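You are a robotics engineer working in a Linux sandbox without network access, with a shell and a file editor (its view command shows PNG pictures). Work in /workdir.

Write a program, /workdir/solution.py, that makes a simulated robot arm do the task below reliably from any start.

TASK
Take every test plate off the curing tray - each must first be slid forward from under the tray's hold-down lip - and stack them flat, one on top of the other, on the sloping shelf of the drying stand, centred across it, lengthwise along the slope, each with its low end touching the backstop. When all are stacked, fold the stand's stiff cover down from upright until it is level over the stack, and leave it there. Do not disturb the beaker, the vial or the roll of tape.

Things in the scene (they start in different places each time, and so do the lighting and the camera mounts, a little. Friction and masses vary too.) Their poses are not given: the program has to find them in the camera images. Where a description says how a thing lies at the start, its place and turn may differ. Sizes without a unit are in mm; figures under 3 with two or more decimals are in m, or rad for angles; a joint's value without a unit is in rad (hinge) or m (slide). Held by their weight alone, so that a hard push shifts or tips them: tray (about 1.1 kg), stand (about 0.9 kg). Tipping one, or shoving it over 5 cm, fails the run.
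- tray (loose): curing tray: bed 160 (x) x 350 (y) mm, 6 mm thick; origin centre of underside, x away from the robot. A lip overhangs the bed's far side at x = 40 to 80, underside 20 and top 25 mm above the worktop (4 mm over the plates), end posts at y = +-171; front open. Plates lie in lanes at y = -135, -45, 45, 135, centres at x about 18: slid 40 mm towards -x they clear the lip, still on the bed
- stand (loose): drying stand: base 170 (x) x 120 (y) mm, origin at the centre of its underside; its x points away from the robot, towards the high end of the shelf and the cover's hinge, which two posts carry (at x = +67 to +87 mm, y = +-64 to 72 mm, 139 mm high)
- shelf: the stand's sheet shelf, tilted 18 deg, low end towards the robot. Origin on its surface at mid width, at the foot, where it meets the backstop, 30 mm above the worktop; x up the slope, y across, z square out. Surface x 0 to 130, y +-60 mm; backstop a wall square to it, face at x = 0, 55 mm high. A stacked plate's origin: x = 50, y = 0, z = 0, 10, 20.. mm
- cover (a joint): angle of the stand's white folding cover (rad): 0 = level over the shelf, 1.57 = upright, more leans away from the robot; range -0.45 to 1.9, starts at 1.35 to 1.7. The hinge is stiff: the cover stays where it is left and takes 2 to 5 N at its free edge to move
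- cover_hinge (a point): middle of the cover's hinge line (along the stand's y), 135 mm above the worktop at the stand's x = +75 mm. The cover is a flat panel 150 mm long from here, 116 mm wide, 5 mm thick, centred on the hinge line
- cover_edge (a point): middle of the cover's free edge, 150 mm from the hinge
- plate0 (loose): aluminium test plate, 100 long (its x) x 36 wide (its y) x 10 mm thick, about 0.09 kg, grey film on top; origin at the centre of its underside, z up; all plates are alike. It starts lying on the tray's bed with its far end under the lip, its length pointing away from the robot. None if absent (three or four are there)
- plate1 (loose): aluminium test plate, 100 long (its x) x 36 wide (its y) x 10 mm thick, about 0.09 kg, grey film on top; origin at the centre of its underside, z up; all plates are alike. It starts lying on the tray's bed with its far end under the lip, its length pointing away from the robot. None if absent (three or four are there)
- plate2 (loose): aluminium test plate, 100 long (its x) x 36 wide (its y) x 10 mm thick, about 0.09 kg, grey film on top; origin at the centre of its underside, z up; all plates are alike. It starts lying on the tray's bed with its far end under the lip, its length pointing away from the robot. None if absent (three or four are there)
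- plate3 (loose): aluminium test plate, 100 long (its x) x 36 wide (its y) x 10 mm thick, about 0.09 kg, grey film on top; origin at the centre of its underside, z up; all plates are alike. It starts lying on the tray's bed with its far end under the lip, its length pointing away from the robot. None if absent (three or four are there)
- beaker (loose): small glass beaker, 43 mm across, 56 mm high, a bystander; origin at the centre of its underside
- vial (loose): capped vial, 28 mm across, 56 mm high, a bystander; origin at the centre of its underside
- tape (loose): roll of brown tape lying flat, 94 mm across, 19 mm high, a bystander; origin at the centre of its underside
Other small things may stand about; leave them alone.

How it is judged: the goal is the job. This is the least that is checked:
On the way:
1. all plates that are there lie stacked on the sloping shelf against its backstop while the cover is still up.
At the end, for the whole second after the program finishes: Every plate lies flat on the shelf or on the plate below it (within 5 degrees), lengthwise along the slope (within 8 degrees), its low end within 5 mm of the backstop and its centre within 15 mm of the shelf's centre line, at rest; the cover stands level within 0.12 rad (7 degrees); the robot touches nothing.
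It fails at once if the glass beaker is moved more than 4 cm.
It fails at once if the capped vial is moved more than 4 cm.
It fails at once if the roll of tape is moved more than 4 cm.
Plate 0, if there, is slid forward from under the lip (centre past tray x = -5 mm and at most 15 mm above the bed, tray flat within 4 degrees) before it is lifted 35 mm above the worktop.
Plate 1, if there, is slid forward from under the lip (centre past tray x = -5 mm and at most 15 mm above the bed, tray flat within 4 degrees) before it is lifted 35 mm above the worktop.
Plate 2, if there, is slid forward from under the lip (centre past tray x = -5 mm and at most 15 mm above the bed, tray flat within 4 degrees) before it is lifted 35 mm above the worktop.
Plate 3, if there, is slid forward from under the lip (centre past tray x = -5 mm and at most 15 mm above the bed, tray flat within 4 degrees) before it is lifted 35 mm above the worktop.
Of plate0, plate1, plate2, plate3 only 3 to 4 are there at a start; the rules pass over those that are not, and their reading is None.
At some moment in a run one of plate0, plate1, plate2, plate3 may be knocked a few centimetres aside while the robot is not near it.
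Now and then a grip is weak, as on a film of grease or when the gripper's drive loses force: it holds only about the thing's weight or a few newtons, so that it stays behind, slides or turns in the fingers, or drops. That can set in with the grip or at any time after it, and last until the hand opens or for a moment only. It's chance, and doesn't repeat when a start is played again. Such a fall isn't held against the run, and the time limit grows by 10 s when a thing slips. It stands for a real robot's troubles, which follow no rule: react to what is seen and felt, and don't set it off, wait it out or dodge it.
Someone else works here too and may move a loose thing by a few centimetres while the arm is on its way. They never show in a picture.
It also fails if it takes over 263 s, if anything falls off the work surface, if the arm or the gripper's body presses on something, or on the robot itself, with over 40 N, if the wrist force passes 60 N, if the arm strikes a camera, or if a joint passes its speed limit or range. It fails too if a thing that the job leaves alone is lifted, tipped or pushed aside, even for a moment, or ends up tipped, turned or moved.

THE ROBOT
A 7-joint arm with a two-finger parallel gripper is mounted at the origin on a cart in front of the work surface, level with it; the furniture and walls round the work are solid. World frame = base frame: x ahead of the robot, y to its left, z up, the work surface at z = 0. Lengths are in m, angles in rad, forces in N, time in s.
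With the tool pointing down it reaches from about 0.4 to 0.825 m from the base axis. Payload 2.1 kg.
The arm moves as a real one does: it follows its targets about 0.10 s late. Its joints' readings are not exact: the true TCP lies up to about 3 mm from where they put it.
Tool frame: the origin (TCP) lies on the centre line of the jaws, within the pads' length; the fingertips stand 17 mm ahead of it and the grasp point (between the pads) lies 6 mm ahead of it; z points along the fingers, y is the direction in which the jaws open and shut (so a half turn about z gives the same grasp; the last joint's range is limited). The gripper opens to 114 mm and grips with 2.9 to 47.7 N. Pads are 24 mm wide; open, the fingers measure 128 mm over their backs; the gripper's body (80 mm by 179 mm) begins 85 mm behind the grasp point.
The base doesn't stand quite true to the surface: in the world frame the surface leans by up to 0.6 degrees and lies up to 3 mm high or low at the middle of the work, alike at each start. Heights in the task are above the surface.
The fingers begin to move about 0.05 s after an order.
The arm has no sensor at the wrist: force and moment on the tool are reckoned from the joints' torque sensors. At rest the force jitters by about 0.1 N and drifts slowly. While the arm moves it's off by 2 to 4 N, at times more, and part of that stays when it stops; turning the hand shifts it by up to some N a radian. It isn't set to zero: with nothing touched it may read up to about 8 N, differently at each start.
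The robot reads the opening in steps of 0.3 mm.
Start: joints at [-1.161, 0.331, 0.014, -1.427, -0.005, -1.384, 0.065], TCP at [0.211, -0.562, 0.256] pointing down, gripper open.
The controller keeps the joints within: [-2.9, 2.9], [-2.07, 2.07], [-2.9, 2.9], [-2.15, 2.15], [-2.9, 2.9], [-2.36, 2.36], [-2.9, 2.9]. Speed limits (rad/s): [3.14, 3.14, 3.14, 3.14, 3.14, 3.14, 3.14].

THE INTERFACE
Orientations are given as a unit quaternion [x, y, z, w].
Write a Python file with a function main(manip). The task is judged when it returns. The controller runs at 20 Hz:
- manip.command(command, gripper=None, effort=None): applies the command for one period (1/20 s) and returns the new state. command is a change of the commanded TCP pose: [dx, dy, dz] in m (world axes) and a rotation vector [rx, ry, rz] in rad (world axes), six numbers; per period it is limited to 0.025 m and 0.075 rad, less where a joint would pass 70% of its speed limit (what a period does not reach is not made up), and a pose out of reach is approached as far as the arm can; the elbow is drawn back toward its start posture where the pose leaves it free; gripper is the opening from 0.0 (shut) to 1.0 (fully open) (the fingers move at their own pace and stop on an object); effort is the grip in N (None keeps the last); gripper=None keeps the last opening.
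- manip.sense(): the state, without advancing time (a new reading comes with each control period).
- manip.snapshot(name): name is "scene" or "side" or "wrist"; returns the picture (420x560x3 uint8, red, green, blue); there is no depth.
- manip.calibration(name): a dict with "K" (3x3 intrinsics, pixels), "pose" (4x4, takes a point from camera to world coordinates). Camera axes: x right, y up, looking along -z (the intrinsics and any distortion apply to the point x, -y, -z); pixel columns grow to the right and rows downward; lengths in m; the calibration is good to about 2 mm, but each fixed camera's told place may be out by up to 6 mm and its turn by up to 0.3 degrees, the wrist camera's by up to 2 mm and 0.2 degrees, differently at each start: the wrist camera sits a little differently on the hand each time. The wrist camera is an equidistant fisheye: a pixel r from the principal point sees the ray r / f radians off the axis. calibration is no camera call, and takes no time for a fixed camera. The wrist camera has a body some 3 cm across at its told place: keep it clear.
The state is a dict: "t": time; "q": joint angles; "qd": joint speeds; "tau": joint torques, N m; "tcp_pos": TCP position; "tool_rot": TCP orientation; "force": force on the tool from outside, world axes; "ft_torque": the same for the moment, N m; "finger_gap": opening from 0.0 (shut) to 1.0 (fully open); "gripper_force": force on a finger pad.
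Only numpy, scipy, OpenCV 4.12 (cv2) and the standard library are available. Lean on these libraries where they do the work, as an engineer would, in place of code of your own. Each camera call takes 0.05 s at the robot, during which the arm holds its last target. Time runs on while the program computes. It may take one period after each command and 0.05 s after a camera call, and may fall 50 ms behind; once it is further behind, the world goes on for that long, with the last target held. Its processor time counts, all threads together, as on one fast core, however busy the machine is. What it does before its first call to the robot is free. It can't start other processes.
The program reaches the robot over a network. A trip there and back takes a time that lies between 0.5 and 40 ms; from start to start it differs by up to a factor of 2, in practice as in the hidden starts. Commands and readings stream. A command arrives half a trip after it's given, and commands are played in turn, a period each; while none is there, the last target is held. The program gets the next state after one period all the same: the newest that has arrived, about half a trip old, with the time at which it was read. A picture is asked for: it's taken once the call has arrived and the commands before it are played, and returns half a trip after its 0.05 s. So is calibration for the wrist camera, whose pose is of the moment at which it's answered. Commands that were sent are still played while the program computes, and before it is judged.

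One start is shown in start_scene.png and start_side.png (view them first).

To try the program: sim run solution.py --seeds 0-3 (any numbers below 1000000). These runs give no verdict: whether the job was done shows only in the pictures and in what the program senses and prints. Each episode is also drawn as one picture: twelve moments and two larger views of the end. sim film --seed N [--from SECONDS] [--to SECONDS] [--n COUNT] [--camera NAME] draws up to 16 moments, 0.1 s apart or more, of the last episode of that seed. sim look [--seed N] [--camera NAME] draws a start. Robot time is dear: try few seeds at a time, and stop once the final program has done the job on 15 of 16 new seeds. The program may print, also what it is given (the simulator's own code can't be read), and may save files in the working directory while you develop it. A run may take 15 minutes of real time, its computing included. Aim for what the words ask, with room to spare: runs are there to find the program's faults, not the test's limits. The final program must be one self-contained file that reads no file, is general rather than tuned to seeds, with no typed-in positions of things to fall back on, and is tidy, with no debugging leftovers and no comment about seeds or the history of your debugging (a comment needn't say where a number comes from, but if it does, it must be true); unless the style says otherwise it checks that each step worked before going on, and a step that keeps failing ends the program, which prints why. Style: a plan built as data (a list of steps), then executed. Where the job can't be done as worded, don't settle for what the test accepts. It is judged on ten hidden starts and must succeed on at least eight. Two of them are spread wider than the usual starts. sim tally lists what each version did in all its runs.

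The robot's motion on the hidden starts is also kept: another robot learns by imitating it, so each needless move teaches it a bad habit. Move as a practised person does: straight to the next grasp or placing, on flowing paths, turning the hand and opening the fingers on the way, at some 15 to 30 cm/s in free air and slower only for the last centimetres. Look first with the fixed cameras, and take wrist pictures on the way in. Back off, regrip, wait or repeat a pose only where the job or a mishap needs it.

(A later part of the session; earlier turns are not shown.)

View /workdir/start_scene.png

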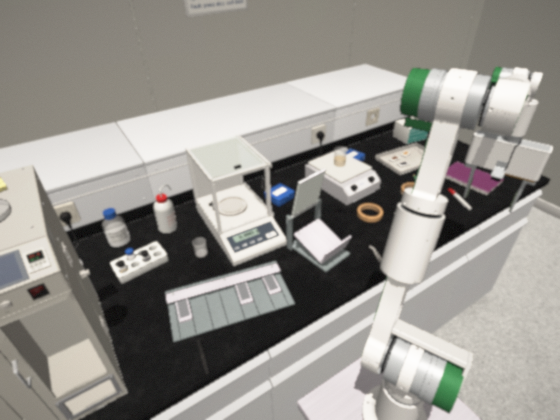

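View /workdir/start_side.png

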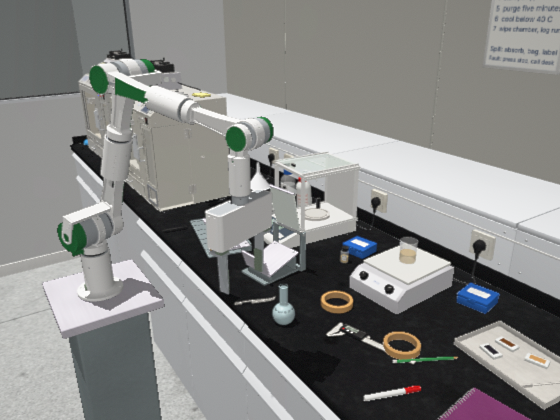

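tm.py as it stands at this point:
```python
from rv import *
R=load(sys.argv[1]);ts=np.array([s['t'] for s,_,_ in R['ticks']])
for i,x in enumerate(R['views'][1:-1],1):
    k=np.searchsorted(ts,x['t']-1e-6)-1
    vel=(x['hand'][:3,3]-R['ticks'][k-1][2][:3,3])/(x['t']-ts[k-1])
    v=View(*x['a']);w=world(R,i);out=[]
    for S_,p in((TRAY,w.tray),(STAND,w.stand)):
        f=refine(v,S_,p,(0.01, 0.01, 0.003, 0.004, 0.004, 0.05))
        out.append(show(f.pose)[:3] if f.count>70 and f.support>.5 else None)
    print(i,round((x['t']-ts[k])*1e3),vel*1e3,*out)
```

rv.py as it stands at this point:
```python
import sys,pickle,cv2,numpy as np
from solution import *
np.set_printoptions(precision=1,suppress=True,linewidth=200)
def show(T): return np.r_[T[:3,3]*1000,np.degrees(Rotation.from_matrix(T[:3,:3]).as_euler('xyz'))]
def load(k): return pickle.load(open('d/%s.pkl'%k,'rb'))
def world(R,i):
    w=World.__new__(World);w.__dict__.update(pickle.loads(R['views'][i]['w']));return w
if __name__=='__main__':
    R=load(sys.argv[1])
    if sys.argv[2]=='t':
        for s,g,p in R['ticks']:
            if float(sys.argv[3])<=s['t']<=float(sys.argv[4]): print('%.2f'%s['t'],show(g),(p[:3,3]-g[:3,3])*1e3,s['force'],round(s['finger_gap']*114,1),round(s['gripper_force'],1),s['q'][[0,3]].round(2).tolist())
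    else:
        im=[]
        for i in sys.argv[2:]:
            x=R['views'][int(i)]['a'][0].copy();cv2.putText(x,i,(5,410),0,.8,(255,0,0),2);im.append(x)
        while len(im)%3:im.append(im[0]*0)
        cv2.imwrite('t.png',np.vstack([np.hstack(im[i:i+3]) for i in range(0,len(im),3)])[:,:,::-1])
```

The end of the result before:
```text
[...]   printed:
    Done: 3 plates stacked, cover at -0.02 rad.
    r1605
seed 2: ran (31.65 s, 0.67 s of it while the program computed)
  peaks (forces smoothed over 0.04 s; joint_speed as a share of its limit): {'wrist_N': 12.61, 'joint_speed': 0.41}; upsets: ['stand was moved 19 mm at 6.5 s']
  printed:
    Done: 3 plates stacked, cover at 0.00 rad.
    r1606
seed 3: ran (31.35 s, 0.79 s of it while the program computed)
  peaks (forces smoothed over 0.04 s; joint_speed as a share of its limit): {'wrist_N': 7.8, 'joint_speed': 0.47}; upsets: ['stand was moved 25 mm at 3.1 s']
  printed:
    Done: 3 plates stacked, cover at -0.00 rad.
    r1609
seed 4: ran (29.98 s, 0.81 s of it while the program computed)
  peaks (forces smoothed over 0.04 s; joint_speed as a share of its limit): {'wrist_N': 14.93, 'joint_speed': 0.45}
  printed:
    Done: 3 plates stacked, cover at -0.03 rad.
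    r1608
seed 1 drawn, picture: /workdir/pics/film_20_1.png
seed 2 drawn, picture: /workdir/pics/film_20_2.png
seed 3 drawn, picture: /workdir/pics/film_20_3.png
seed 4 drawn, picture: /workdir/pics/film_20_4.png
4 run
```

```bash
cd /workdir; for r in 1605 1606 1609 1608; do echo == $r; grep -E "world|stand |landed|seating|gripped|neat None|cover|held| 0$" d/r$r.txt | grep -v "grasp" | awk '/held/{h=$0;next} /landed/{print h} {print}'; done; grep grasp d/r1608.txt | head -3; python3 tm.py r1605; python3 tm.py r1608
```

View /workdir/pics/film_20_4.png

```text
== 1605
0.01 view 0
0.01 world [ 482.9 -128.1    0.1    0.    -0.     5.1] [543.9 209.4   0.1   0.   -0.   -2.4] 1.379 3 0.5
4.85   gripped [ 0.6  0.  -3.   0.  -0.   0. ]
6.47   stand True [544.  211.2   2.1   0.1   0.1  -2.1] 23
7.03   stand True [544.5 210.8   0.1   0.2   0.1  -1.9] 23
7.03   held [ 0.9  0.8 -2.8  0.1  0.2 -0.2] 10
7.98   landed [52.2 -0.8 -0.8 -0.1 -0.1  0. ] [-3.4 -2.4 11. ]
8.75   stand True [545.  211.2  -0.2   0.2  -0.   -2.1] 34
8.75   seating (0, np.True_) [49.3 -1.3 -0.4  0.1  0.1  0.1]
12.38   gripped [ 0.2  0.  -2.3  0.  -0.1  0. ]
14.61   stand True [543.6 211.    0.8   0.2  -0.1  -2.1] 31
14.61   seating (0, np.True_) [50.1 -1.3 -0.6  0.  -0.4 -0. ]
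15.27   stand True [544.5 210.8   0.2   0.2   0.   -1.9] 27
15.27   neat None 4
15.27   held [ 0.5  0.9 -1.2  0.  -0.5 -0.2] 8
16.12   landed [53.1 -0.6  9.5 -0.1 -0.1 -0. ] [-2.6 -3.1  9. ]
16.93   stand True [544.7 211.2  -0.3   0.2  -0.1  -2.2] 31
16.93   seating (1, np.True_) [49.5 -0.4  9.1  0.1  0.3  0.3]
20.65   gripped [ 0.1  0.  -1.9  0.  -0.1  0. ]
23.12   stand True [543.5 210.8   0.6   0.2  -0.1  -2.1] 27
23.12   seating (1, np.True_) [50.4 -0.2  9.6  0.  -0.3  0.2]
23.78   stand True [544.8 210.8  -0.3   0.2  -0.1  -2. ] 23
23.78   neat None 3
23.78   held [ 0.   0.9 -1.  -0.  -0.5 -0.1] 10
24.48   landed [53.8 -0.5 20.1 -0.1 -0.1 -0. ] [-4.2 -1.4  8.8]
25.35   stand True [545.  211.2  -0.5   0.3  -0.1  -2.1] 30
25.35   seating (2, np.True_) [49.5  0.1 19.6 -0.   0.1  0.1]
26.46   stand True [544.2 210.8   0.4   0.2  -0.1  -2.2] 35
26.46   cover True 1.38 7
26.46   seating (2, np.True_) [49.7  0.1 19.4  0.   0.1  0.2]
30.12   cover True -0.02 19
30.12 ## Done: 3 plates stacked, cover at -0.02 rad.
== 1606
0.01 view 0
0.01 world [511.4 189.7   0.1   0.   -0.   -7.4] [ 466.8 -176.7    0.     0.     0.   -13.1] 1.487 3 0.5
5.04   gripped [ 2.9  0.  -3.   0.  -4.7  0. ]
6.71   stand True [ 492.3 -197.9   -0.5    0.    -0.   -12.4] 31
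7.28   stand True [ 492.  -197.9   -1.2    0.    -0.1  -12.5] 31
7.28   held [ 2.6 -1.  -5.5  0.1 -3.9 -0.1] 11
8.43   landed [52.1  0.2 -2.5 -0.  -0.  -0.1] [-0.5  0.2  2.1]
9.13   stand True [ 492.1 -197.3   -2.8    0.    -0.1  -12.3] 31
9.13   seating (0, np.True_) [49.6 -0.1 -0.1  0.   0.2 -0.1]
12.47   gripped [-0.6  0.  -3.6  0.  -1.   0. ]
14.48   stand True [ 492.1 -198.    -0.7    0.    -0.2  -12.4] 30
14.48   seating (0, np.True_) [50.1 -0.1 -0.8 -0.1 -0.5  0.5]
15.10   stand True [ 491.7 -197.9   -1.6    0.    -0.1  -12.5] 23
15.10   neat None 3
15.10   held [ 4.5 -0.9 -1.2  0.  -0.8 -0.1] 8
16.00   landed [52.8  0.4  8.1  0.  -0.1 -0.1] [-1.7  1.2  6.9]
16.76   stand True [ 491.5 -197.2   -2.8    0.     0.1  -12.3] 31
16.76   seating (1, np.True_) [49.7 -0.   9.3  0.   0.2  0. ]
20.63   gripped [-0.8  0.  -3.5  0.  -1.   0. ]
23.26   stand True [ 491.9 -198.    -0.8    0.1    0.1  -12.4] 27
23.26   seating (1, np.True_) [50.1  0.3  9.4 -0.1 -0.5  0.4]
23.87   stand True [ 491.7 -197.8   -1.6    0.     0.   -12.4] 27
23.87   neat None 0
23.87   held [-0.8 -0.9 -2.2  0.1 -0.9 -0.1] 10
24.72   landed [53.6  0.6 18.4  0.1 -0.1 -0.1] [-3.7  1.6 11.3]
25.53   stand True [ 491.8 -197.3   -2.8    0.1   -0.   -12.4] 23
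25.53   seating (2, np.True_) [49.6  0.2 19.7  0.1  0.3  0.1]
26.64   stand True [ 491.8 -198.1   -0.9    0.    -0.1  -12.5] 26
26.64   cover True 1.513 8
26.64   seating (2, np.True_) [49.5  0.2 18.7  0.   0.1  0.3]
30.35   cover True 0.003 23
30.35 ## Done: 3 plates stacked, cover at 0.00 rad.
== 1609
0.01 view 0
0.01 world [ 459.8 -101.9    0.2    0.    -0.     5.7] [619.3 211.1   0.    0.    0.   -9.9] 1.351 3 0.51
3.63   plate True True [  14.7 -136.4    6.     0.    -0.    -0.4] 0
4.94   gripped [ 0.5  0.  -3.   0.   0.   0. ]
6.72   stand True [603.7 233.2   0.5   0.   -0.   -9.3] 27
7.28   stand True [604.7 232.3   0.3   0.1  -0.1  -9.2] 27
7.28   held [ 0.3 -0.6 -1.  -0.   0.  -0.1] 7
8.23   landed [53.  -0.4 -0.3 -0.  -0.1  0.1] [-3.  -1.6  6.2]
9.04   stand True [604.8 232.6   0.4   0.1   0.   -9.3] 26
9.04   seating (0, np.True_) [49.5  0.2 -0.   0.   0.4  0.3]
10.36   plate True True [  14.7 -136.4    6.     0.    -0.    -0.4] 0
12.38   gripped [ 0.   0.  -2.8  0.   0.   0. ]
14.41   stand True [603.6 233.1   0.8   0.2   0.   -9.3] 23
14.41   seating (0, np.True_) [50.6  0.4 -0.5  0.1 -0.5  0.2]
15.03   stand True [604.7 232.4   0.2   0.2  -0.   -9.2] 23
15.03   neat None 0
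15.03   held [ 0.4 -0.6 -1.3  0.1 -0.1  0.2] 11
15.82   landed [53.9  0.1  9.9  0.  -0.2  0.5] [-0.6 -2.5  7.7]
16.69   stand True [604.8 232.7   0.3   0.3  -0.1  -9.3] 31
16.69   seating (1, np.True_) [49.6 -0.1 10.2  0.   0.5  0.2]
20.47   gripped [-0.4  0.  -1.8  0.  -0.1  0. ]
23.05   stand True [603.6 232.9   1.2   0.3  -0.1  -9.2] 27
23.05   seating (1, np.True_) [50.5  0.1  9.7  0.  -0.2  0.2]
23.66   stand True [604.9 232.5   0.3   0.3  -0.1  -9.2] 23
23.66   neat None 0
23.66   held [-0.5 -0.6 -1.2  0.  -0.1 -0.1] 11
24.36   landed [54.5 -0.3 20.1 -0.  -0.2  0.3] [-3.6  0.2  8.9]
25.27   stand True [604.9 232.8   0.4   0.3  -0.1  -9.3] 31
25.27   seating (2, np.True_) [49.7  0.8 20.3 -0.   0.2  0.4]
26.39   stand True [604.3 232.8   1.6   0.3  -0.1  -9.3] 30
26.39   cover True 1.435 12
26.39   seating (2, np.True_) [50.   0.8 19.4  0.   0.   0.6]
30.00   cover True -0.001 22
30.00 ## Done: 3 plates stacked, cover at -0.00 rad.
== 1608
0.01 view 0
0.01 world [502.6 170.5   0.5  -0.   -0.   -6.1] [ 464.6 -148.4    0.1   -0.    -0.    -3.5] 1.443 3 0.49
5.03   gripped [ 1.6  0.  -3.6  0.  -3.5  0. ]
6.67   stand True [ 469.7 -149.8   -2.6    0.1   -0.1   -2.5] 27
7.13   stand True [ 469.5 -149.9   -3.6    0.1   -0.1   -2.8] 27
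7.13   held [ 1.8 -0.6 -2.4  0.2 -3.2 -0.3] 7
8.08   landed [52.3  0.3 -0.4 -0.  -0.  -0.1] [-4.2  2.8 12.1]
8.85   stand True [ 469.7 -149.8   -3.5    0.    -0.    -2.7] 31
8.85   seating (0, np.True_) [49.3  0.3 -0.4  0.   0.2 -0.2]
12.03   gripped [-0.7  0.  -4.3  0.  -3.2  0. ]
13.80   stand True [ 469.9 -149.8   -2.6    0.1    0.    -2.5] 27
13.80   seating (0, np.True_) [50.4  1.3  0.2 -0.  -0.1 -0.1]
14.47   stand True [ 469.5 -149.8   -3.6    0.1   -0.    -2.7] 24
14.47   neat None 3
14.47   held [-1.3 -0.8 -4.8  0.2 -2.4 -0.1] 7
15.42   landed [53.1 -0.6  8.6  0.  -0.1 -0.1] [-3.6  2.4 10.1]
16.23   stand True [ 469.6 -149.8   -3.4    0.1   -0.    -2.6] 31
16.23   seating (1, np.True_) [49.4 -2.7  9.6  0.   0.2  0. ]
19.62   gripped [-0.   0.  -4.2  0.  -4.5  0. ]
21.69   stand True [ 469.9 -149.7   -2.5    0.1    0.    -2.7] 27
21.69   seating (1, np.True_) [50.5 -1.8 10.1 -0.  -0.4  0.4]
22.35   stand True [ 469.5 -149.8   -3.7    0.2   -0.    -2.6] 23
22.35   neat None 0
22.35   held [ 0.1 -0.7 -4.   0.1 -4.1 -0.2] 10
23.10   landed [53.1 -0.5 19.7  0.  -0.1 -0.2] [-5.   2.  16.9]
23.91   stand True [ 469.6 -149.7   -3.5    0.2   -0.    -2.6] 30
23.91   seating (2, np.True_) [49.5 -1.3 19.9  0.   0.2 -0.2]
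25.02   stand True [ 468.8 -150.6   -2.7    0.2   -0.    -2.8] 30
25.02   cover True 1.437 8
25.02   seating (2, np.True_) [49.6 -1.3 18.7  0.  -0.   0.4]
28.68   cover True -0.031 20
28.68 ## Done: 3 plates stacked, cover at -0.03 rad.
0.01   grasp [-0.  -0.   4.2 -0.   3.4 -0. ] 0.058 4
3.18   grasp [0.  0.  4.2 0.  3.4 0. ] 0.058 7
3.73   grasp [ 0.  -0.   4.2 -0.   3.4  0. ] 0.058 3
1 58 [ 95.2 177.6 -89.1] [ 484.9 -129.9   -2. ] [543.4 210.4   0.9]
2 67 [  43.8   -8.3 -189.4] [ 484.7 -129.8   -2.1] [543.4 210.9   1. ]
3 58 [-44.3  -5.1   1.7] None None
4 58 [ 69.8 212.8 109.7] None [544.  211.2   2.1]
5 67 [ 52.3 169.6 -11.4] None [544.5 210.8   0.1]
6 67 [-7.1  3.  -4.1] None [545.  211.2  -0.2]
7 58 [  -8.  -260.2  -18.7] [ 484.  -129.9   -2.8] [543.3 210.7   0.9]
8 58 [  -1.3 -196.2  -70.7] [ 483.3 -130.1   -2.8] None
9 67 [-38.4  -7.9   2.2] [ 484.4 -129.9   -1.8] None
10 58 [ 23.4 250.1  49.7] [ 485.1 -130.6   -2.8] [543.6 211.    0.8]
11 58 [ 28.4 191.   -6. ] None [544.5 210.8   0.1]
12 67 [-6.1  3.1  0.1] None [544.7 211.2  -0.3]
13 58 [  -6.1 -255.8  -22.1] [ 483.6 -130.1   -2.4] None
14 58 [   4.6 -193.7  -66.7] [ 483.  -130.3   -2.6] None
15 67 [-30.4 -15.4   3.4] [ 483.6 -130.    -1.5] None
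16 58 [ 19.4 255.8  43. ] [ 485.  -131.4   -2.9] [543.5 210.8   0.6]
17 58 [ 22.9 157.7 -26.2] None [544.8 210.8  -0.3]
18 67 [-5.2 -1.9 -3.3] None [545.  211.2  -0.4]
19 58 [ 66.7   6.7 232.5] [ 485.6 -132.5   -3.3] [544.2 210.8   0.4]
1 58 [100.3 210.4 -62.8] [504.3 169.7  -2.3] [ 466.1 -153.1   -8.7]
2 58 [  47.9   -8.  -190.6] [502.9 169.5  -4.8] [ 470.  -150.4   -2.6]
3 67 [-22.1   6.4   0.7] [504.5 170.   -2.5] None
4 67 [ -45.8 -215.4  123.8] [504.3 170.   -2. ] None
5 67 [ -37.6 -214.8    2.1] [504.  170.7  -1.1] [ 469.5 -149.9   -3.7]
6 67 [-0.7 -0.3 -0.1] None [ 469.7 -149.8   -3.5]
7 67 [ 63.9 243.4 -23.8] [504.5 169.6  -2. ] [ 469.9 -149.8   -3. ]
8 58 [ 49.  182.9 -64.4] [504.2 169.5  -3.6] None
9 58 [-34.9   7.3   0. ] [505.1 170.   -2.7] None
10 58 [ -30.5 -242.7   87.9] [504.6 169.8  -1.8] [ 469.9 -149.8   -2.6]
11 67 [ -24.7 -195.1    0.6] [504.1 170.8  -1.2] [ 469.5 -149.8   -3.6]
12 67 [2.1 4.1 1.2] None [ 469.6 -149.8   -3.4]
13 67 [ 56.9 250.7 -19.4] [504.9 169.9  -2.5] [ 470.7 -150.1   -2.2]
14 67 [ 36.4 151.9 -71.8] [505.1 169.9  -3.1] None
15 67 [-35.3   9.7   0.1] [505.6 170.3  -3.1] None
16 58 [ -31.5 -255.3   61.9] [504.7 170.   -1.7] [ 469.9 -149.7   -2.5]
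17 58 [ -19.3 -180.1  -11.4] [503.8 170.9  -1.3] [ 469.6 -149.8   -3.8]
18 58 [-1.4  0.7 -1. ] None [ 469.6 -149.7   -3.5]
19 58 [ 88.7   6.1 231.3] [503.5 169.6  -1.2] [ 468.8 -150.6   -2.6]
```

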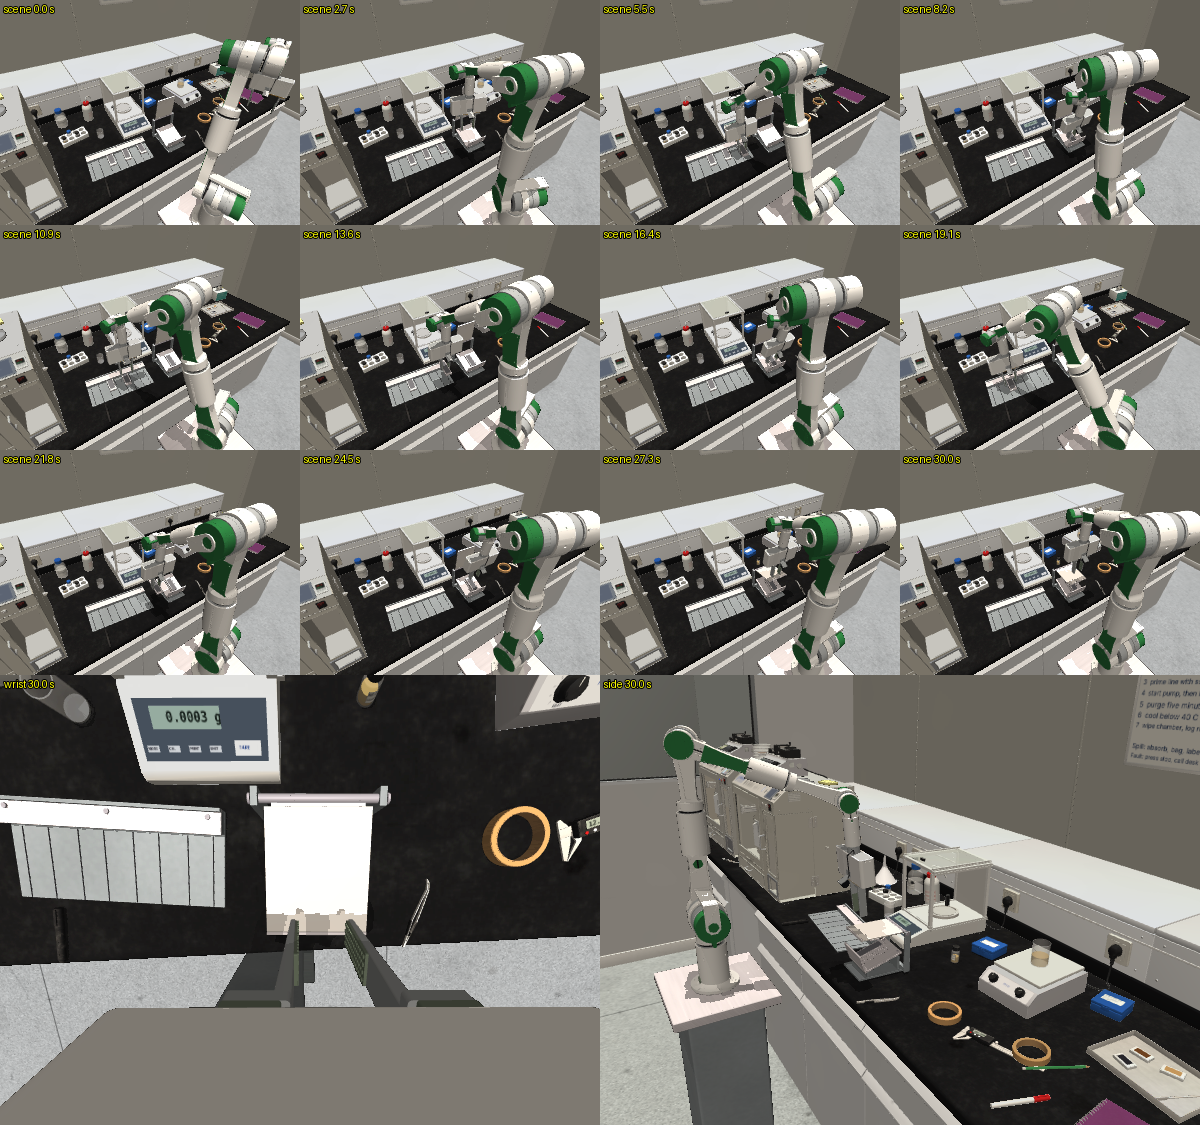

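```bash
cd /workdir; sim run dev.py --seeds 5-12 | grep -v drawn
```

```text
seed 5: ran (32.66 s, 1.04 s of it while the program computed)
  peaks (forces smoothed over 0.04 s; joint_speed as a share of its limit): {'wrist_N': 8.98, 'joint_speed': 0.37}
  printed:
    Done: 3 plates stacked, cover at -0.03 rad.
    r1751
seed 6: ran (32.43 s, 1.09 s of it while the program computed)
  peaks (forces smoothed over 0.04 s; joint_speed as a share of its limit): {'wrist_N': 7.26, 'joint_speed': 0.36}; upsets: ['plate0 knocked at 19.1 s']
  printed:
    Done: 3 plates stacked, cover at -0.01 rad.
    r1753
seed 7: ran (41.66 s, 1.86 s of it while the program computed)
  peaks (forces smoothed over 0.04 s; joint_speed as a share of its limit): {'wrist_N': 13.09, 'joint_speed': 0.52}; upsets: ['plate1 knocked at 29.2 s']
  printed:
    6.0 s, lay: the plate fell from the fingers.
    Done: 4 plates stacked, cover at 0.00 rad.
    r1754
seed 8: ran (39.07 s, 1.31 s of it while the program computed)
  peaks (forces smoothed over 0.04 s; joint_speed as a share of its limit): {'wrist_N': 10.44, 'joint_speed': 0.46}; upsets: ['stand was moved 16 mm at 6.2 s', 'plate3 knocked at 15.1 s']
  printed:
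    Done: 4 plates stacked, cover at -0.01 rad.
    r1752
seed 9: ran (37.88 s, 1.23 s of it while the program computed)
  peaks (forces smoothed over 0.04 s; joint_speed as a share of its limit): {'wrist_N': 10.49, 'joint_speed': 0.44}; upsets: ['stand was moved 22 mm at 2.4 s']
  printed:
    Done: 4 plates stacked, cover at -0.01 rad.
    r1794
seed 10: ran (39.18 s, 1.43 s of it while the program computed)
  peaks (forces smoothed over 0.04 s; joint_speed as a share of its limit): {'wrist_N': 9.37, 'joint_speed': 0.36}; upsets: ['plate1 knocked at 15.7 s']
  printed:
    Done: 4 plates stacked, cover at -0.01 rad.
    r1802
seed 11: ran (11.57 s, 4.44 s of it while the program computed)
  peaks (forces smoothed over 0.04 s; joint_speed as a share of its limit): {'wrist_N': 3.36, 'joint_speed': 0.24}
  printed:
    3.3 s, reach: the plate is not where it was.
    4.8 s, reach: the plate is not where it was.
    6.1 s, reach: the plate is not where it was.
    7.5 s, reach: the plate is not where it was.
    8.7 s, reach: the plate is not where it was.
    10.1 s, reach: the plate is not where it was.
    Stopped with 0 plates stacked: the next step keeps failing.
    r1814
seed 12: ran (39.87 s, 1.13 s of it while the program computed)
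  peaks (forces smoothed over 0.04 s; joint_speed as a share of its limit): {'wrist_N': 9.58, 'joint_speed': 0.4}; upsets: ['plate1 knocked at 14.6 s']
  printed:
    Done: 4 plates stacked, cover at -0.01 rad.
    r1818
8 run
```

```bash
cd /workdir; head -50 d/r1814.txt; python3 rv.py r1814 0 1 2; echo; sed -n 1,75p d/r1754.txt; grep -h " plate" d/r1753.txt | tail -5; grep -h " plate" d/r1752.txt | tail -12;grep -h " plate" d/r1802.txt | tail -12; grep -h " plate" d/r1818.txt | tail -12;grep -h " plate" d/r1754.txt | tail -5
```

View /workdir/t.png

```text
0.01 view 0
0.01 world [502.7 190.2   0.3  -0.   -0.   -8. ] [ 489.9 -187.3    0.2   -0.    -0.   -10.1] 1.444 4 0.48
0.01 REACH
0.01   grasp [0.  0.  4.  0.  2.3 0. ] 0.058 4
3.32 view 1
3.32   tray True [507.6 192.3  -2.4   0.   -0.1  -7.4] 31
3.32   plate False True [  18. -135.    6.   -0.    0.    0.] 71
3.32   plate False True [ 18. -45.   6.  -0.   0.   0.] 71
3.32   plate True True [18.  48.   6.   0.  -0.   2.1] 12
3.32   plate True True [ 15.5 135.8   6.    0.   -0.   -1. ] 11
3.32 ## 3.3 s, reach: the plate is not where it was.
3.32 LET_GO
3.58 SEARCH_FOR
3.64 view 2
3.64   tray True [507.1 190.1  -1.9   0.1  -0.1  -7.7] 27
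3.64   stand True [ 500.2 -193.3    1.4    0.     0.   -10.4] 24
3.64   plate True True [17.8 47.8  6.  -0.  -0.   2.1] 7
3.64   plate True True [ 15.4 135.9   6.   -0.   -0.   -0.8] 11
3.64   recount True 0 [array([531.2, 235.1,   4.2,   0. ,  -0.1,  -5.6]), array([540.6, 322.7,   4.3,   0.1,  -0.1,  -8.5])] 547
3.64 REACH
3.64   grasp [0.  0.  3.5 0.  0.  0. ] 0.058 4
4.83 view 3
4.83   tray True [507.9 192.9  -2.3   0.   -0.1  -7.5] 27
4.83   plate False True [17.8 47.8  6.  -0.  -0.   2.1] 63
4.83   plate False True [ 15.4 135.9   6.   -0.   -0.   -0.8] 63
4.83 ## 4.8 s, reach: the plate is not where it was.
4.83 LET_GO
5.03 SEARCH_FOR
5.09 view 4
5.09   tray True [507.6 190.1  -1.4   0.   -0.1  -7.7] 30
5.09   stand False [ 500.2 -193.3    1.4    0.     0.   -10.4] 0
5.09   plate True True [17.9 47.6  6.  -0.  -0.   2.2] 7
5.09   plate True True [ 15.4 135.7   6.   -0.   -0.   -0.7] 12
5.09   recount True 0 [array([541. , 322.5,   4.7,   0. ,  -0.1,  -8.4]), array([507.9,  52.5,   4.6,   0. ,  -0.1,  -7.1])] 562
5.09 REACH
5.09   grasp [-0.  -0.   3.5  0.   0.   0. ] 0.058 3
6.10 view 5
6.10   tray True [507.3 187.8  -1.4   0.1  -0.2  -7.7] 35
6.10   plate False True [ 15.4 135.7   6.   -0.   -0.   -0.7] 68
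6.10   plate False True [  18.7 -136.3    6.     0.    -0.     0.6] 63
6.10 ## 6.1 s, reach: the plate is not where it was.
6.10 LET_GO
6.32 SEARCH_FOR
6.38 view 6
6.38   tray True [507.  190.5  -1.6   0.1  -0.2  -7.6] 31
6.38   stand True [ 500.6 -188.9    0.6    0.    -0.   -10. ] 19
6.38   plate True True [ 15.5 135.8   6.   -0.   -0.   -0.7] 7
6.38   plate True True [  18.7 -136.2    6.     0.    -0.     0.7] 12
6.38   recount True 0 [array([540.2, 323.1,   4.8,   0.1,  -0.2,  -8.3]), array([516.5, 141. ,   4.3,   0.1,  -0.2,  -6.9])] 519
6.38 REACH

0.01 view 0
0.01 world [508.4 145.8   0.    0.   -0.   -7.7] [ 502.  -170.6   -0.1   -0.     0.     1.8] 1.491 4 0.5
0.01 REACH
0.01   grasp [0.  0.  3.5 0.  0.  0. ] 0.058 4
3.15 view 1
3.15   tray True [513.9 144.8  -0.3   0.   -0.   -6.5] 31
3.15   plate True True [  17.1 -137.2    6.     0.    -0.     1.7] 12
3.15   plate True True [ 17.5 -44.7   6.   -0.   -0.    1.1] 12
3.15   plate True True [14.  44.   6.  -0.  -0.  -1.7] 11
3.15   plate True True [ 21.5 136.6   6.   -0.   -0.    0.1] 11
3.15   grasp [-0.   0.   3.5  0.   0.   0. ] 0.058 4
3.65 view 2
3.65   tray True [513.8 145.   -0.8   0.1   0.   -6.5] 28
3.65   plate True True [  17.3 -137.2    6.     0.    -0.     1.9] 7
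3.65   plate True True [ 17.5 -44.4   6.   -0.   -0.    1.2] 8
3.65   plate True True [14.  44.5  6.  -0.  -0.  -1.7] 11
3.65   plate True True [ 21.5 137.3   6.    0.   -0.    0.3] 8
3.65   grasp [-0.   0.   3.5  0.   0.   0. ] 0.058 4
4.62 GRIP
4.97   gripped [ 0.7  0.  -3.   0.  -0.   0. ]
4.97 SLIDE_OUT
5.68 view 3
5.68   held [ 4.3 -0.2 -4.6  0.1  1.2 -0.1] 10
5.68 LAY
6.03 ## 6.0 s, lay: the plate fell from the fingers.
6.03 LET_GO
6.53 SEARCH_FOR
6.59 view 4
6.59   tray True [514.5 145.7   0.    0.1  -0.1  -6.5] 27
6.59   stand True [ 514.1 -172.6    0.8    0.1   -0.     2.8] 27
6.59   plate True True [ -20.3 -137.8    5.9    0.    -0.     2. ] 12
6.59   plate True True [ 17.6 -45.    6.   -0.   -0.    1.1] 7
6.59   plate True True [14.  43.5  6.  -0.  -0.  -1.8] 11
6.59   plate True True [ 21.5 137.3   6.    0.   -0.    0.3] 0
6.59   recount True 0 [array([526.9,  99. ,   5.9,   0.1,  -0.1,  -5.4]), array([533.3, 187.3,   6.1,   0.1,  -0.1,  -8.3]), array([551.4, 279.7,   6.3,   0.1,  -0.1,  -6.2]), array([478.7,  11.1,   5.5,   0.1,  -0.1,  -4.5])] 563
6.59 REACH
6.59   grasp [0.  0.  3.5 0.  0.  0. ] 0.058 3
7.68 view 5
7.68   tray True [514.5 145.7   0.1   0.1  -0.1  -6.5] 23
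7.68   plate True True [ 17.6 -45.2   5.9  -0.   -0.    1. ] 7
7.68   plate True True [14.  43.3  6.  -0.  -0.  -1.8] 11
7.68   plate True True [ 21.5 137.3   6.    0.   -0.    0.3] 0
7.68   plate True True [ -20.3 -137.8    5.9    0.    -0.     2.1] 7
7.68   grasp [-0.  -0.   3.5  0.   0.   0. ] 0.058 4
8.64 GRIP
8.99   gripped [ 0.2  0.  -3.2  0.   0.1  0. ]
8.99 SLIDE_OUT
8.99 LAY
9.85 view 6
9.85   held [-0.1 -0.  -4.3  0.1  0.6  0. ] 6
9.85   stand True [ 512.9 -173.9   -0.8    0.     0.     3. ] 27
10.31 view 7
10.31   held [-0.5 -0.1 -5.   0.1  1.1 -0.2] 10
10.31   stand True [ 512.5 -174.    -1.7   -0.    -0.     2.6] 23
11.31   landed [52.9  0.2 -1.1  0.  -0.1 -0.3] [-4.3  0.3 11.5]
11.31 PUSH_HOME
12.07 view 8
12.07   stand True [ 512.4 -173.9   -1.7   -0.1    0.1    2.6] 27
12.07   seating (0, np.True_) [49.7  0.1 -0.3 -0.   0.1 -0.2]
12.07   neat True 8
12.07 REACH
12.07   grasp [-0.   0.   3.5  0.   0.   0. ] 0.058 4
13.22 view 9
13.22   tray True [513.6 144.6  -0.1   0.1  -0.1  -6.5] 26
13.22   plate True True [ 17.6 -44.6   6.   -0.   -0.    1.2] 8
13.22   plate True True [14.  43.8  6.  -0.  -0.  -1.9] 7
13.22   plate True True [ 21.5 137.3   6.    0.   -0.    0.3] 0
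13.22   grasp [0.  0.  3.5 0.  0.  0. ] 0.058 4
13.93 view 10
13.93   tray True [514.5 145.1  -0.5   0.1  -0.1  -6.5] 31
13.93   plate True True [ 17.5 -44.8   6.   -0.   -0.    1.5] 7
13.93   plate True True [14.  44.1  6.  -0.  -0.  -1.8] 11
13.93   plate True True [ 21.6 136.6   6.   -0.   -0.    0.1] 7
13.93   grasp [0.  0.  3.5 0.  0.  0. ] 0.058 4
14.85 GRIP
11.40   plate True True [  20.4 -137.1    6.     0.    -0.     2. ] 7
11.40   plate True True [ 21.4 -45.4   6.    0.   -0.    0.4] 11
19.38   plate True True [ 21.4 -95.2   6.   -0.   -0.   -5.5] 67
20.15   plate True True [ 20.3 -83.7   6.    0.   -0.   -7.5] 11
31.08 ## Done: 3 plates stacked, cover at -0.01 rad.
10.03   plate True True [16.6 42.7  6.  -0.  -0.   2.3] 0
10.03   plate True True [ 19.7 134.1   6.    0.   -0.    1.4] 0
10.68   plate True True [ 18.  -47.    6.    0.   -0.   -1.5] 7
10.68   plate True True [16.6 43.3  6.   0.  -0.   2.2] 11
10.68   plate True True [ 19.7 135.    6.   -0.   -0.    1.5] 8
17.66   plate True True [16.7 43.1  6.   0.   0.   2. ] 8
17.66   plate True True [ 18.  159.8   6.   -0.   -0.  -25.7] 67
18.43   plate True True [16.2 43.4  6.   0.  -0.   2.1] 11
18.43   plate True True [ 17.7 160.8   6.    0.   -0.  -25.7] 12
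26.01   plate True True [ 17.7 160.8   6.    0.   -0.  -25.7] 0
26.68   plate True True [ 17.5 158.9   6.    0.    0.  -26. ] 12
37.71 ## Done: 4 plates stacked, cover at -0.01 rad.
10.43   plate True True [ 14.  -49.6   6.   -0.   -0.    1.2] 7
10.43   plate True True [16.6 44.2  6.   0.  -0.   0.6] 4
11.09   plate True True [  21.1 -136.7    6.     0.    -0.     0.8] 11
11.09   plate True True [ 14.6 -48.2   6.    0.   -0.    1.4] 7
11.09   plate True True [16.7 44.7  6.   0.  -0.   0.6] 11
18.12   plate True True [  21.1 -135.8    6.     0.    -0.     0.7] 8
18.12   plate True True [ 14.6 -48.2   6.    0.   -0.    1.4] 0
18.84   plate True True [  21.  -135.8    6.     0.    -0.     0.9] 11
18.84   plate True True [ 23.6 -51.2   6.    0.   -0.    0.7] 12
26.48   plate True True [  21.1 -135.6    6.     0.    -0.     0.8] 8
27.20   plate True True [  20.8 -135.2    6.     0.    -0.     0.9] 12
37.82 ## Done: 4 plates stacked, cover at -0.01 rad.
10.49   plate True True [ 21.2 -50.2   6.   -0.   -0.    0.3] 11
10.49   plate True True [21.7 42.2  6.   0.  -0.  -0.8] 0
11.15   plate True True [  15.5 -135.7    6.     0.    -0.     1.3] 8
11.15   plate True True [ 21.5 -49.1   6.    0.   -0.    0.6] 10
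11.15   plate True True [21.8 41.9  6.   0.  -0.  -1.1] 9
18.54   plate True True [  15.5 -135.2    6.     0.    -0.     1.2] 11
18.54   plate True True [ 23.8 -49.3   6.    0.   -0.   -0.1] 11
19.26   plate True True [  15.9 -134.8    6.     0.    -0.     1.5] 7
19.26   plate True True [ 24.1 -48.8   6.    0.   -0.   -0.1] 11
27.06   plate True True [  15.6 -134.8    6.     0.    -0.     1.3] 11
27.77   plate True True [  15.3 -134.5    6.    -0.    -0.     1.4] 12
38.51 ## Done: 4 plates stacked, cover at -0.01 rad.
21.55   plate True True [13.9 43.9  6.   0.  -0.  -1.6] 7
21.55   plate True True [ 21.4 136.6   6.   -0.   -0.    0.2] 8
28.89   plate True True [ 21.5 136.6   6.   -0.   -0.    0.1] 9
29.55   plate True True [ 21.4 136.2   6.    0.   -0.    0.1] 11
40.30 ## Done: 4 plates stacked, cover at 0.00 rad.
```

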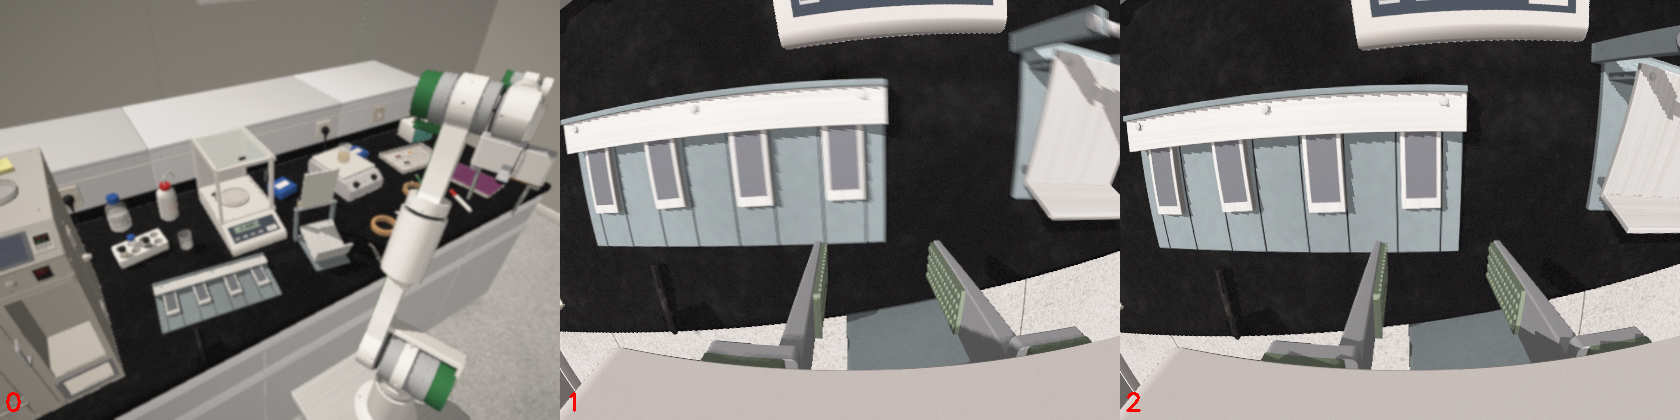

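```bash
cd /workdir; cat > v10.py <<'E'
from rv import *
R=load('r1814');ims=[];ts=np.array([s['t'] for s,_,_ in R['ticks']])
w=world(R,2)
for i in(1,2,3,5):
    x=R['views'][i];v=View(*x['a']);k=np.searchsorted(ts,x['t']-1e-6)-1
    print(i,(x['hand'][:3,3]-R['ticks'][k-1][2][:3,3])/(x['t']-ts[k-1])*1e3)
    w.see_tray(v)
    for lane in LANES:
        e=v.visible(PLATE,w.tray@lane,w.fixtures())
        if len(e)<30: continue
        st=search(v,e,w.tray@lane,span(.012,.002),span(.008,.002),span(.14,.07),1)[0]
        f=refine(v,PLATE,st,FLAT,w.fixtures());print('  ',show(inv(w.tray)@f.pose),round(f.support,2),(f.lines*100).round())
    ims.append(cv2.resize(x['a'][0][90:230,130:400],None,fx=3,fy=3,interpolation=cv2.INTER_NEAREST))
    if i in(1,2):print(v.light[170,255:335].astype(int)-25)
cv2.imwrite('t.png',np.vstack([np.hstack(ims[:2]),np.hstack(ims[2:])])[:,:,::-1])
E
python3 v10.py
```

View /workdir/t.png

```text
1 [ 86.6 176.  -85.1]
   [  19.  -133.9    6.    -0.     0.     0.8] 0.6 [100.   0. 100.   0.   3.  99. 100.   0.]
   [ 16.1 -47.5   6.    0.   -0.    0.5] 0.69 [  0.  94. 100.   0.  96.  53. 100.   0.]
   [18.  48.   6.   0.   0.   2.2] 0.97 [ 95.  97. 100.   0. 100.  95. 100.   0.]
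   [ 15.5 135.7   6.    0.   -0.   -1. ] 0.99 [100. 100. 100.   0. 100.  96. 100.   0.]
[169 169 165 155 148 146 144 157 185 209 225 232 229 221 203 179 159 146 143 142 142 142 142 142 142 142 142 142 143 143 143 143 143 142 142 142 142 142 142 142 144 148 164 186 204 215 217 206 186
 162 131 109 110 125 143 158 167 174 178 178 178 178 178 178 178 176 170 158 141 119  91  57  35  30  30  32  31  29  30  30]
2 [ 20.   31.2 -28.3]
   [  18.7 -136.3    6.     0.    -0.     0.6] 1.0 [100. 100. 100.   0. 100. 100. 100.   0.]
   [ 15.8 -47.9   6.   -0.   -0.    0.7] 0.95 [100. 100. 100.   0.  96.  79. 100.   0.]
   [17.8 47.8  6.  -0.  -0.   2.1] 0.99 [ 96. 100. 100.   0. 100. 100. 100.   0.]
   [ 15.4 135.9   6.   -0.   -0.   -0.9] 0.98 [ 94. 100. 100.   0. 100.  96. 100.   0.]
[167 167 167 167 167 167 167 168 169 169 168 167 167 166 166 166 166 167 167 157 124  95 126 162 177 198 226 240 241 230 197 155 141 141 141 141 141 141 141 142 141 142 142 142 142 141 141 141 142
 142 141 141 141 141 141 141 141 140 141 142 150 184 220 235 228 180 105  77  97 110 115 125 139 163 174 175 176 177 176 174]
3 [ 57.1 259.8 -44. ]
   [  18.9 -136.1    6.     0.    -0.     0.2] 0.57 [  2. 100. 100.   0.  84.   0. 100.   0.]
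   [ 16.  -47.6   6.   -0.   -0.    0.6] 0.6 [  0.  99. 100.   0. 100.   1. 100.   0.]
   [18.1 48.5  6.   0.   0.  -0.7] 0.46 [  7.  60. 100.   0.  43.  22. 100.   0.]
   [ 15.5 136.5   6.    0.   -0.   -0.8] 0.6 [  0. 100. 100.   0. 100.   0. 100.   0.]
5 [   0.6 -213.   -74.4]
   [  19.1 -134.8    6.    -0.    -0.     0.8] 0.6 [100.   0. 100.   0.  33.  67. 100.   0.]
   [ 16.3 -48.6   6.    0.   -0.    0.7] 0.58 [  0.  87. 100.   0. 100.   3. 100.   0.]
   [18.3 46.4  6.  -0.  -0.   2.2] 0.58 [  0.  95. 100.   0.  96.   0. 100.   0.]
   [ 15.8 134.    6.   -0.    0.   -0.8] 0.59 [  0. 100. 100.   0.  96.   1. 100.   0.]
```

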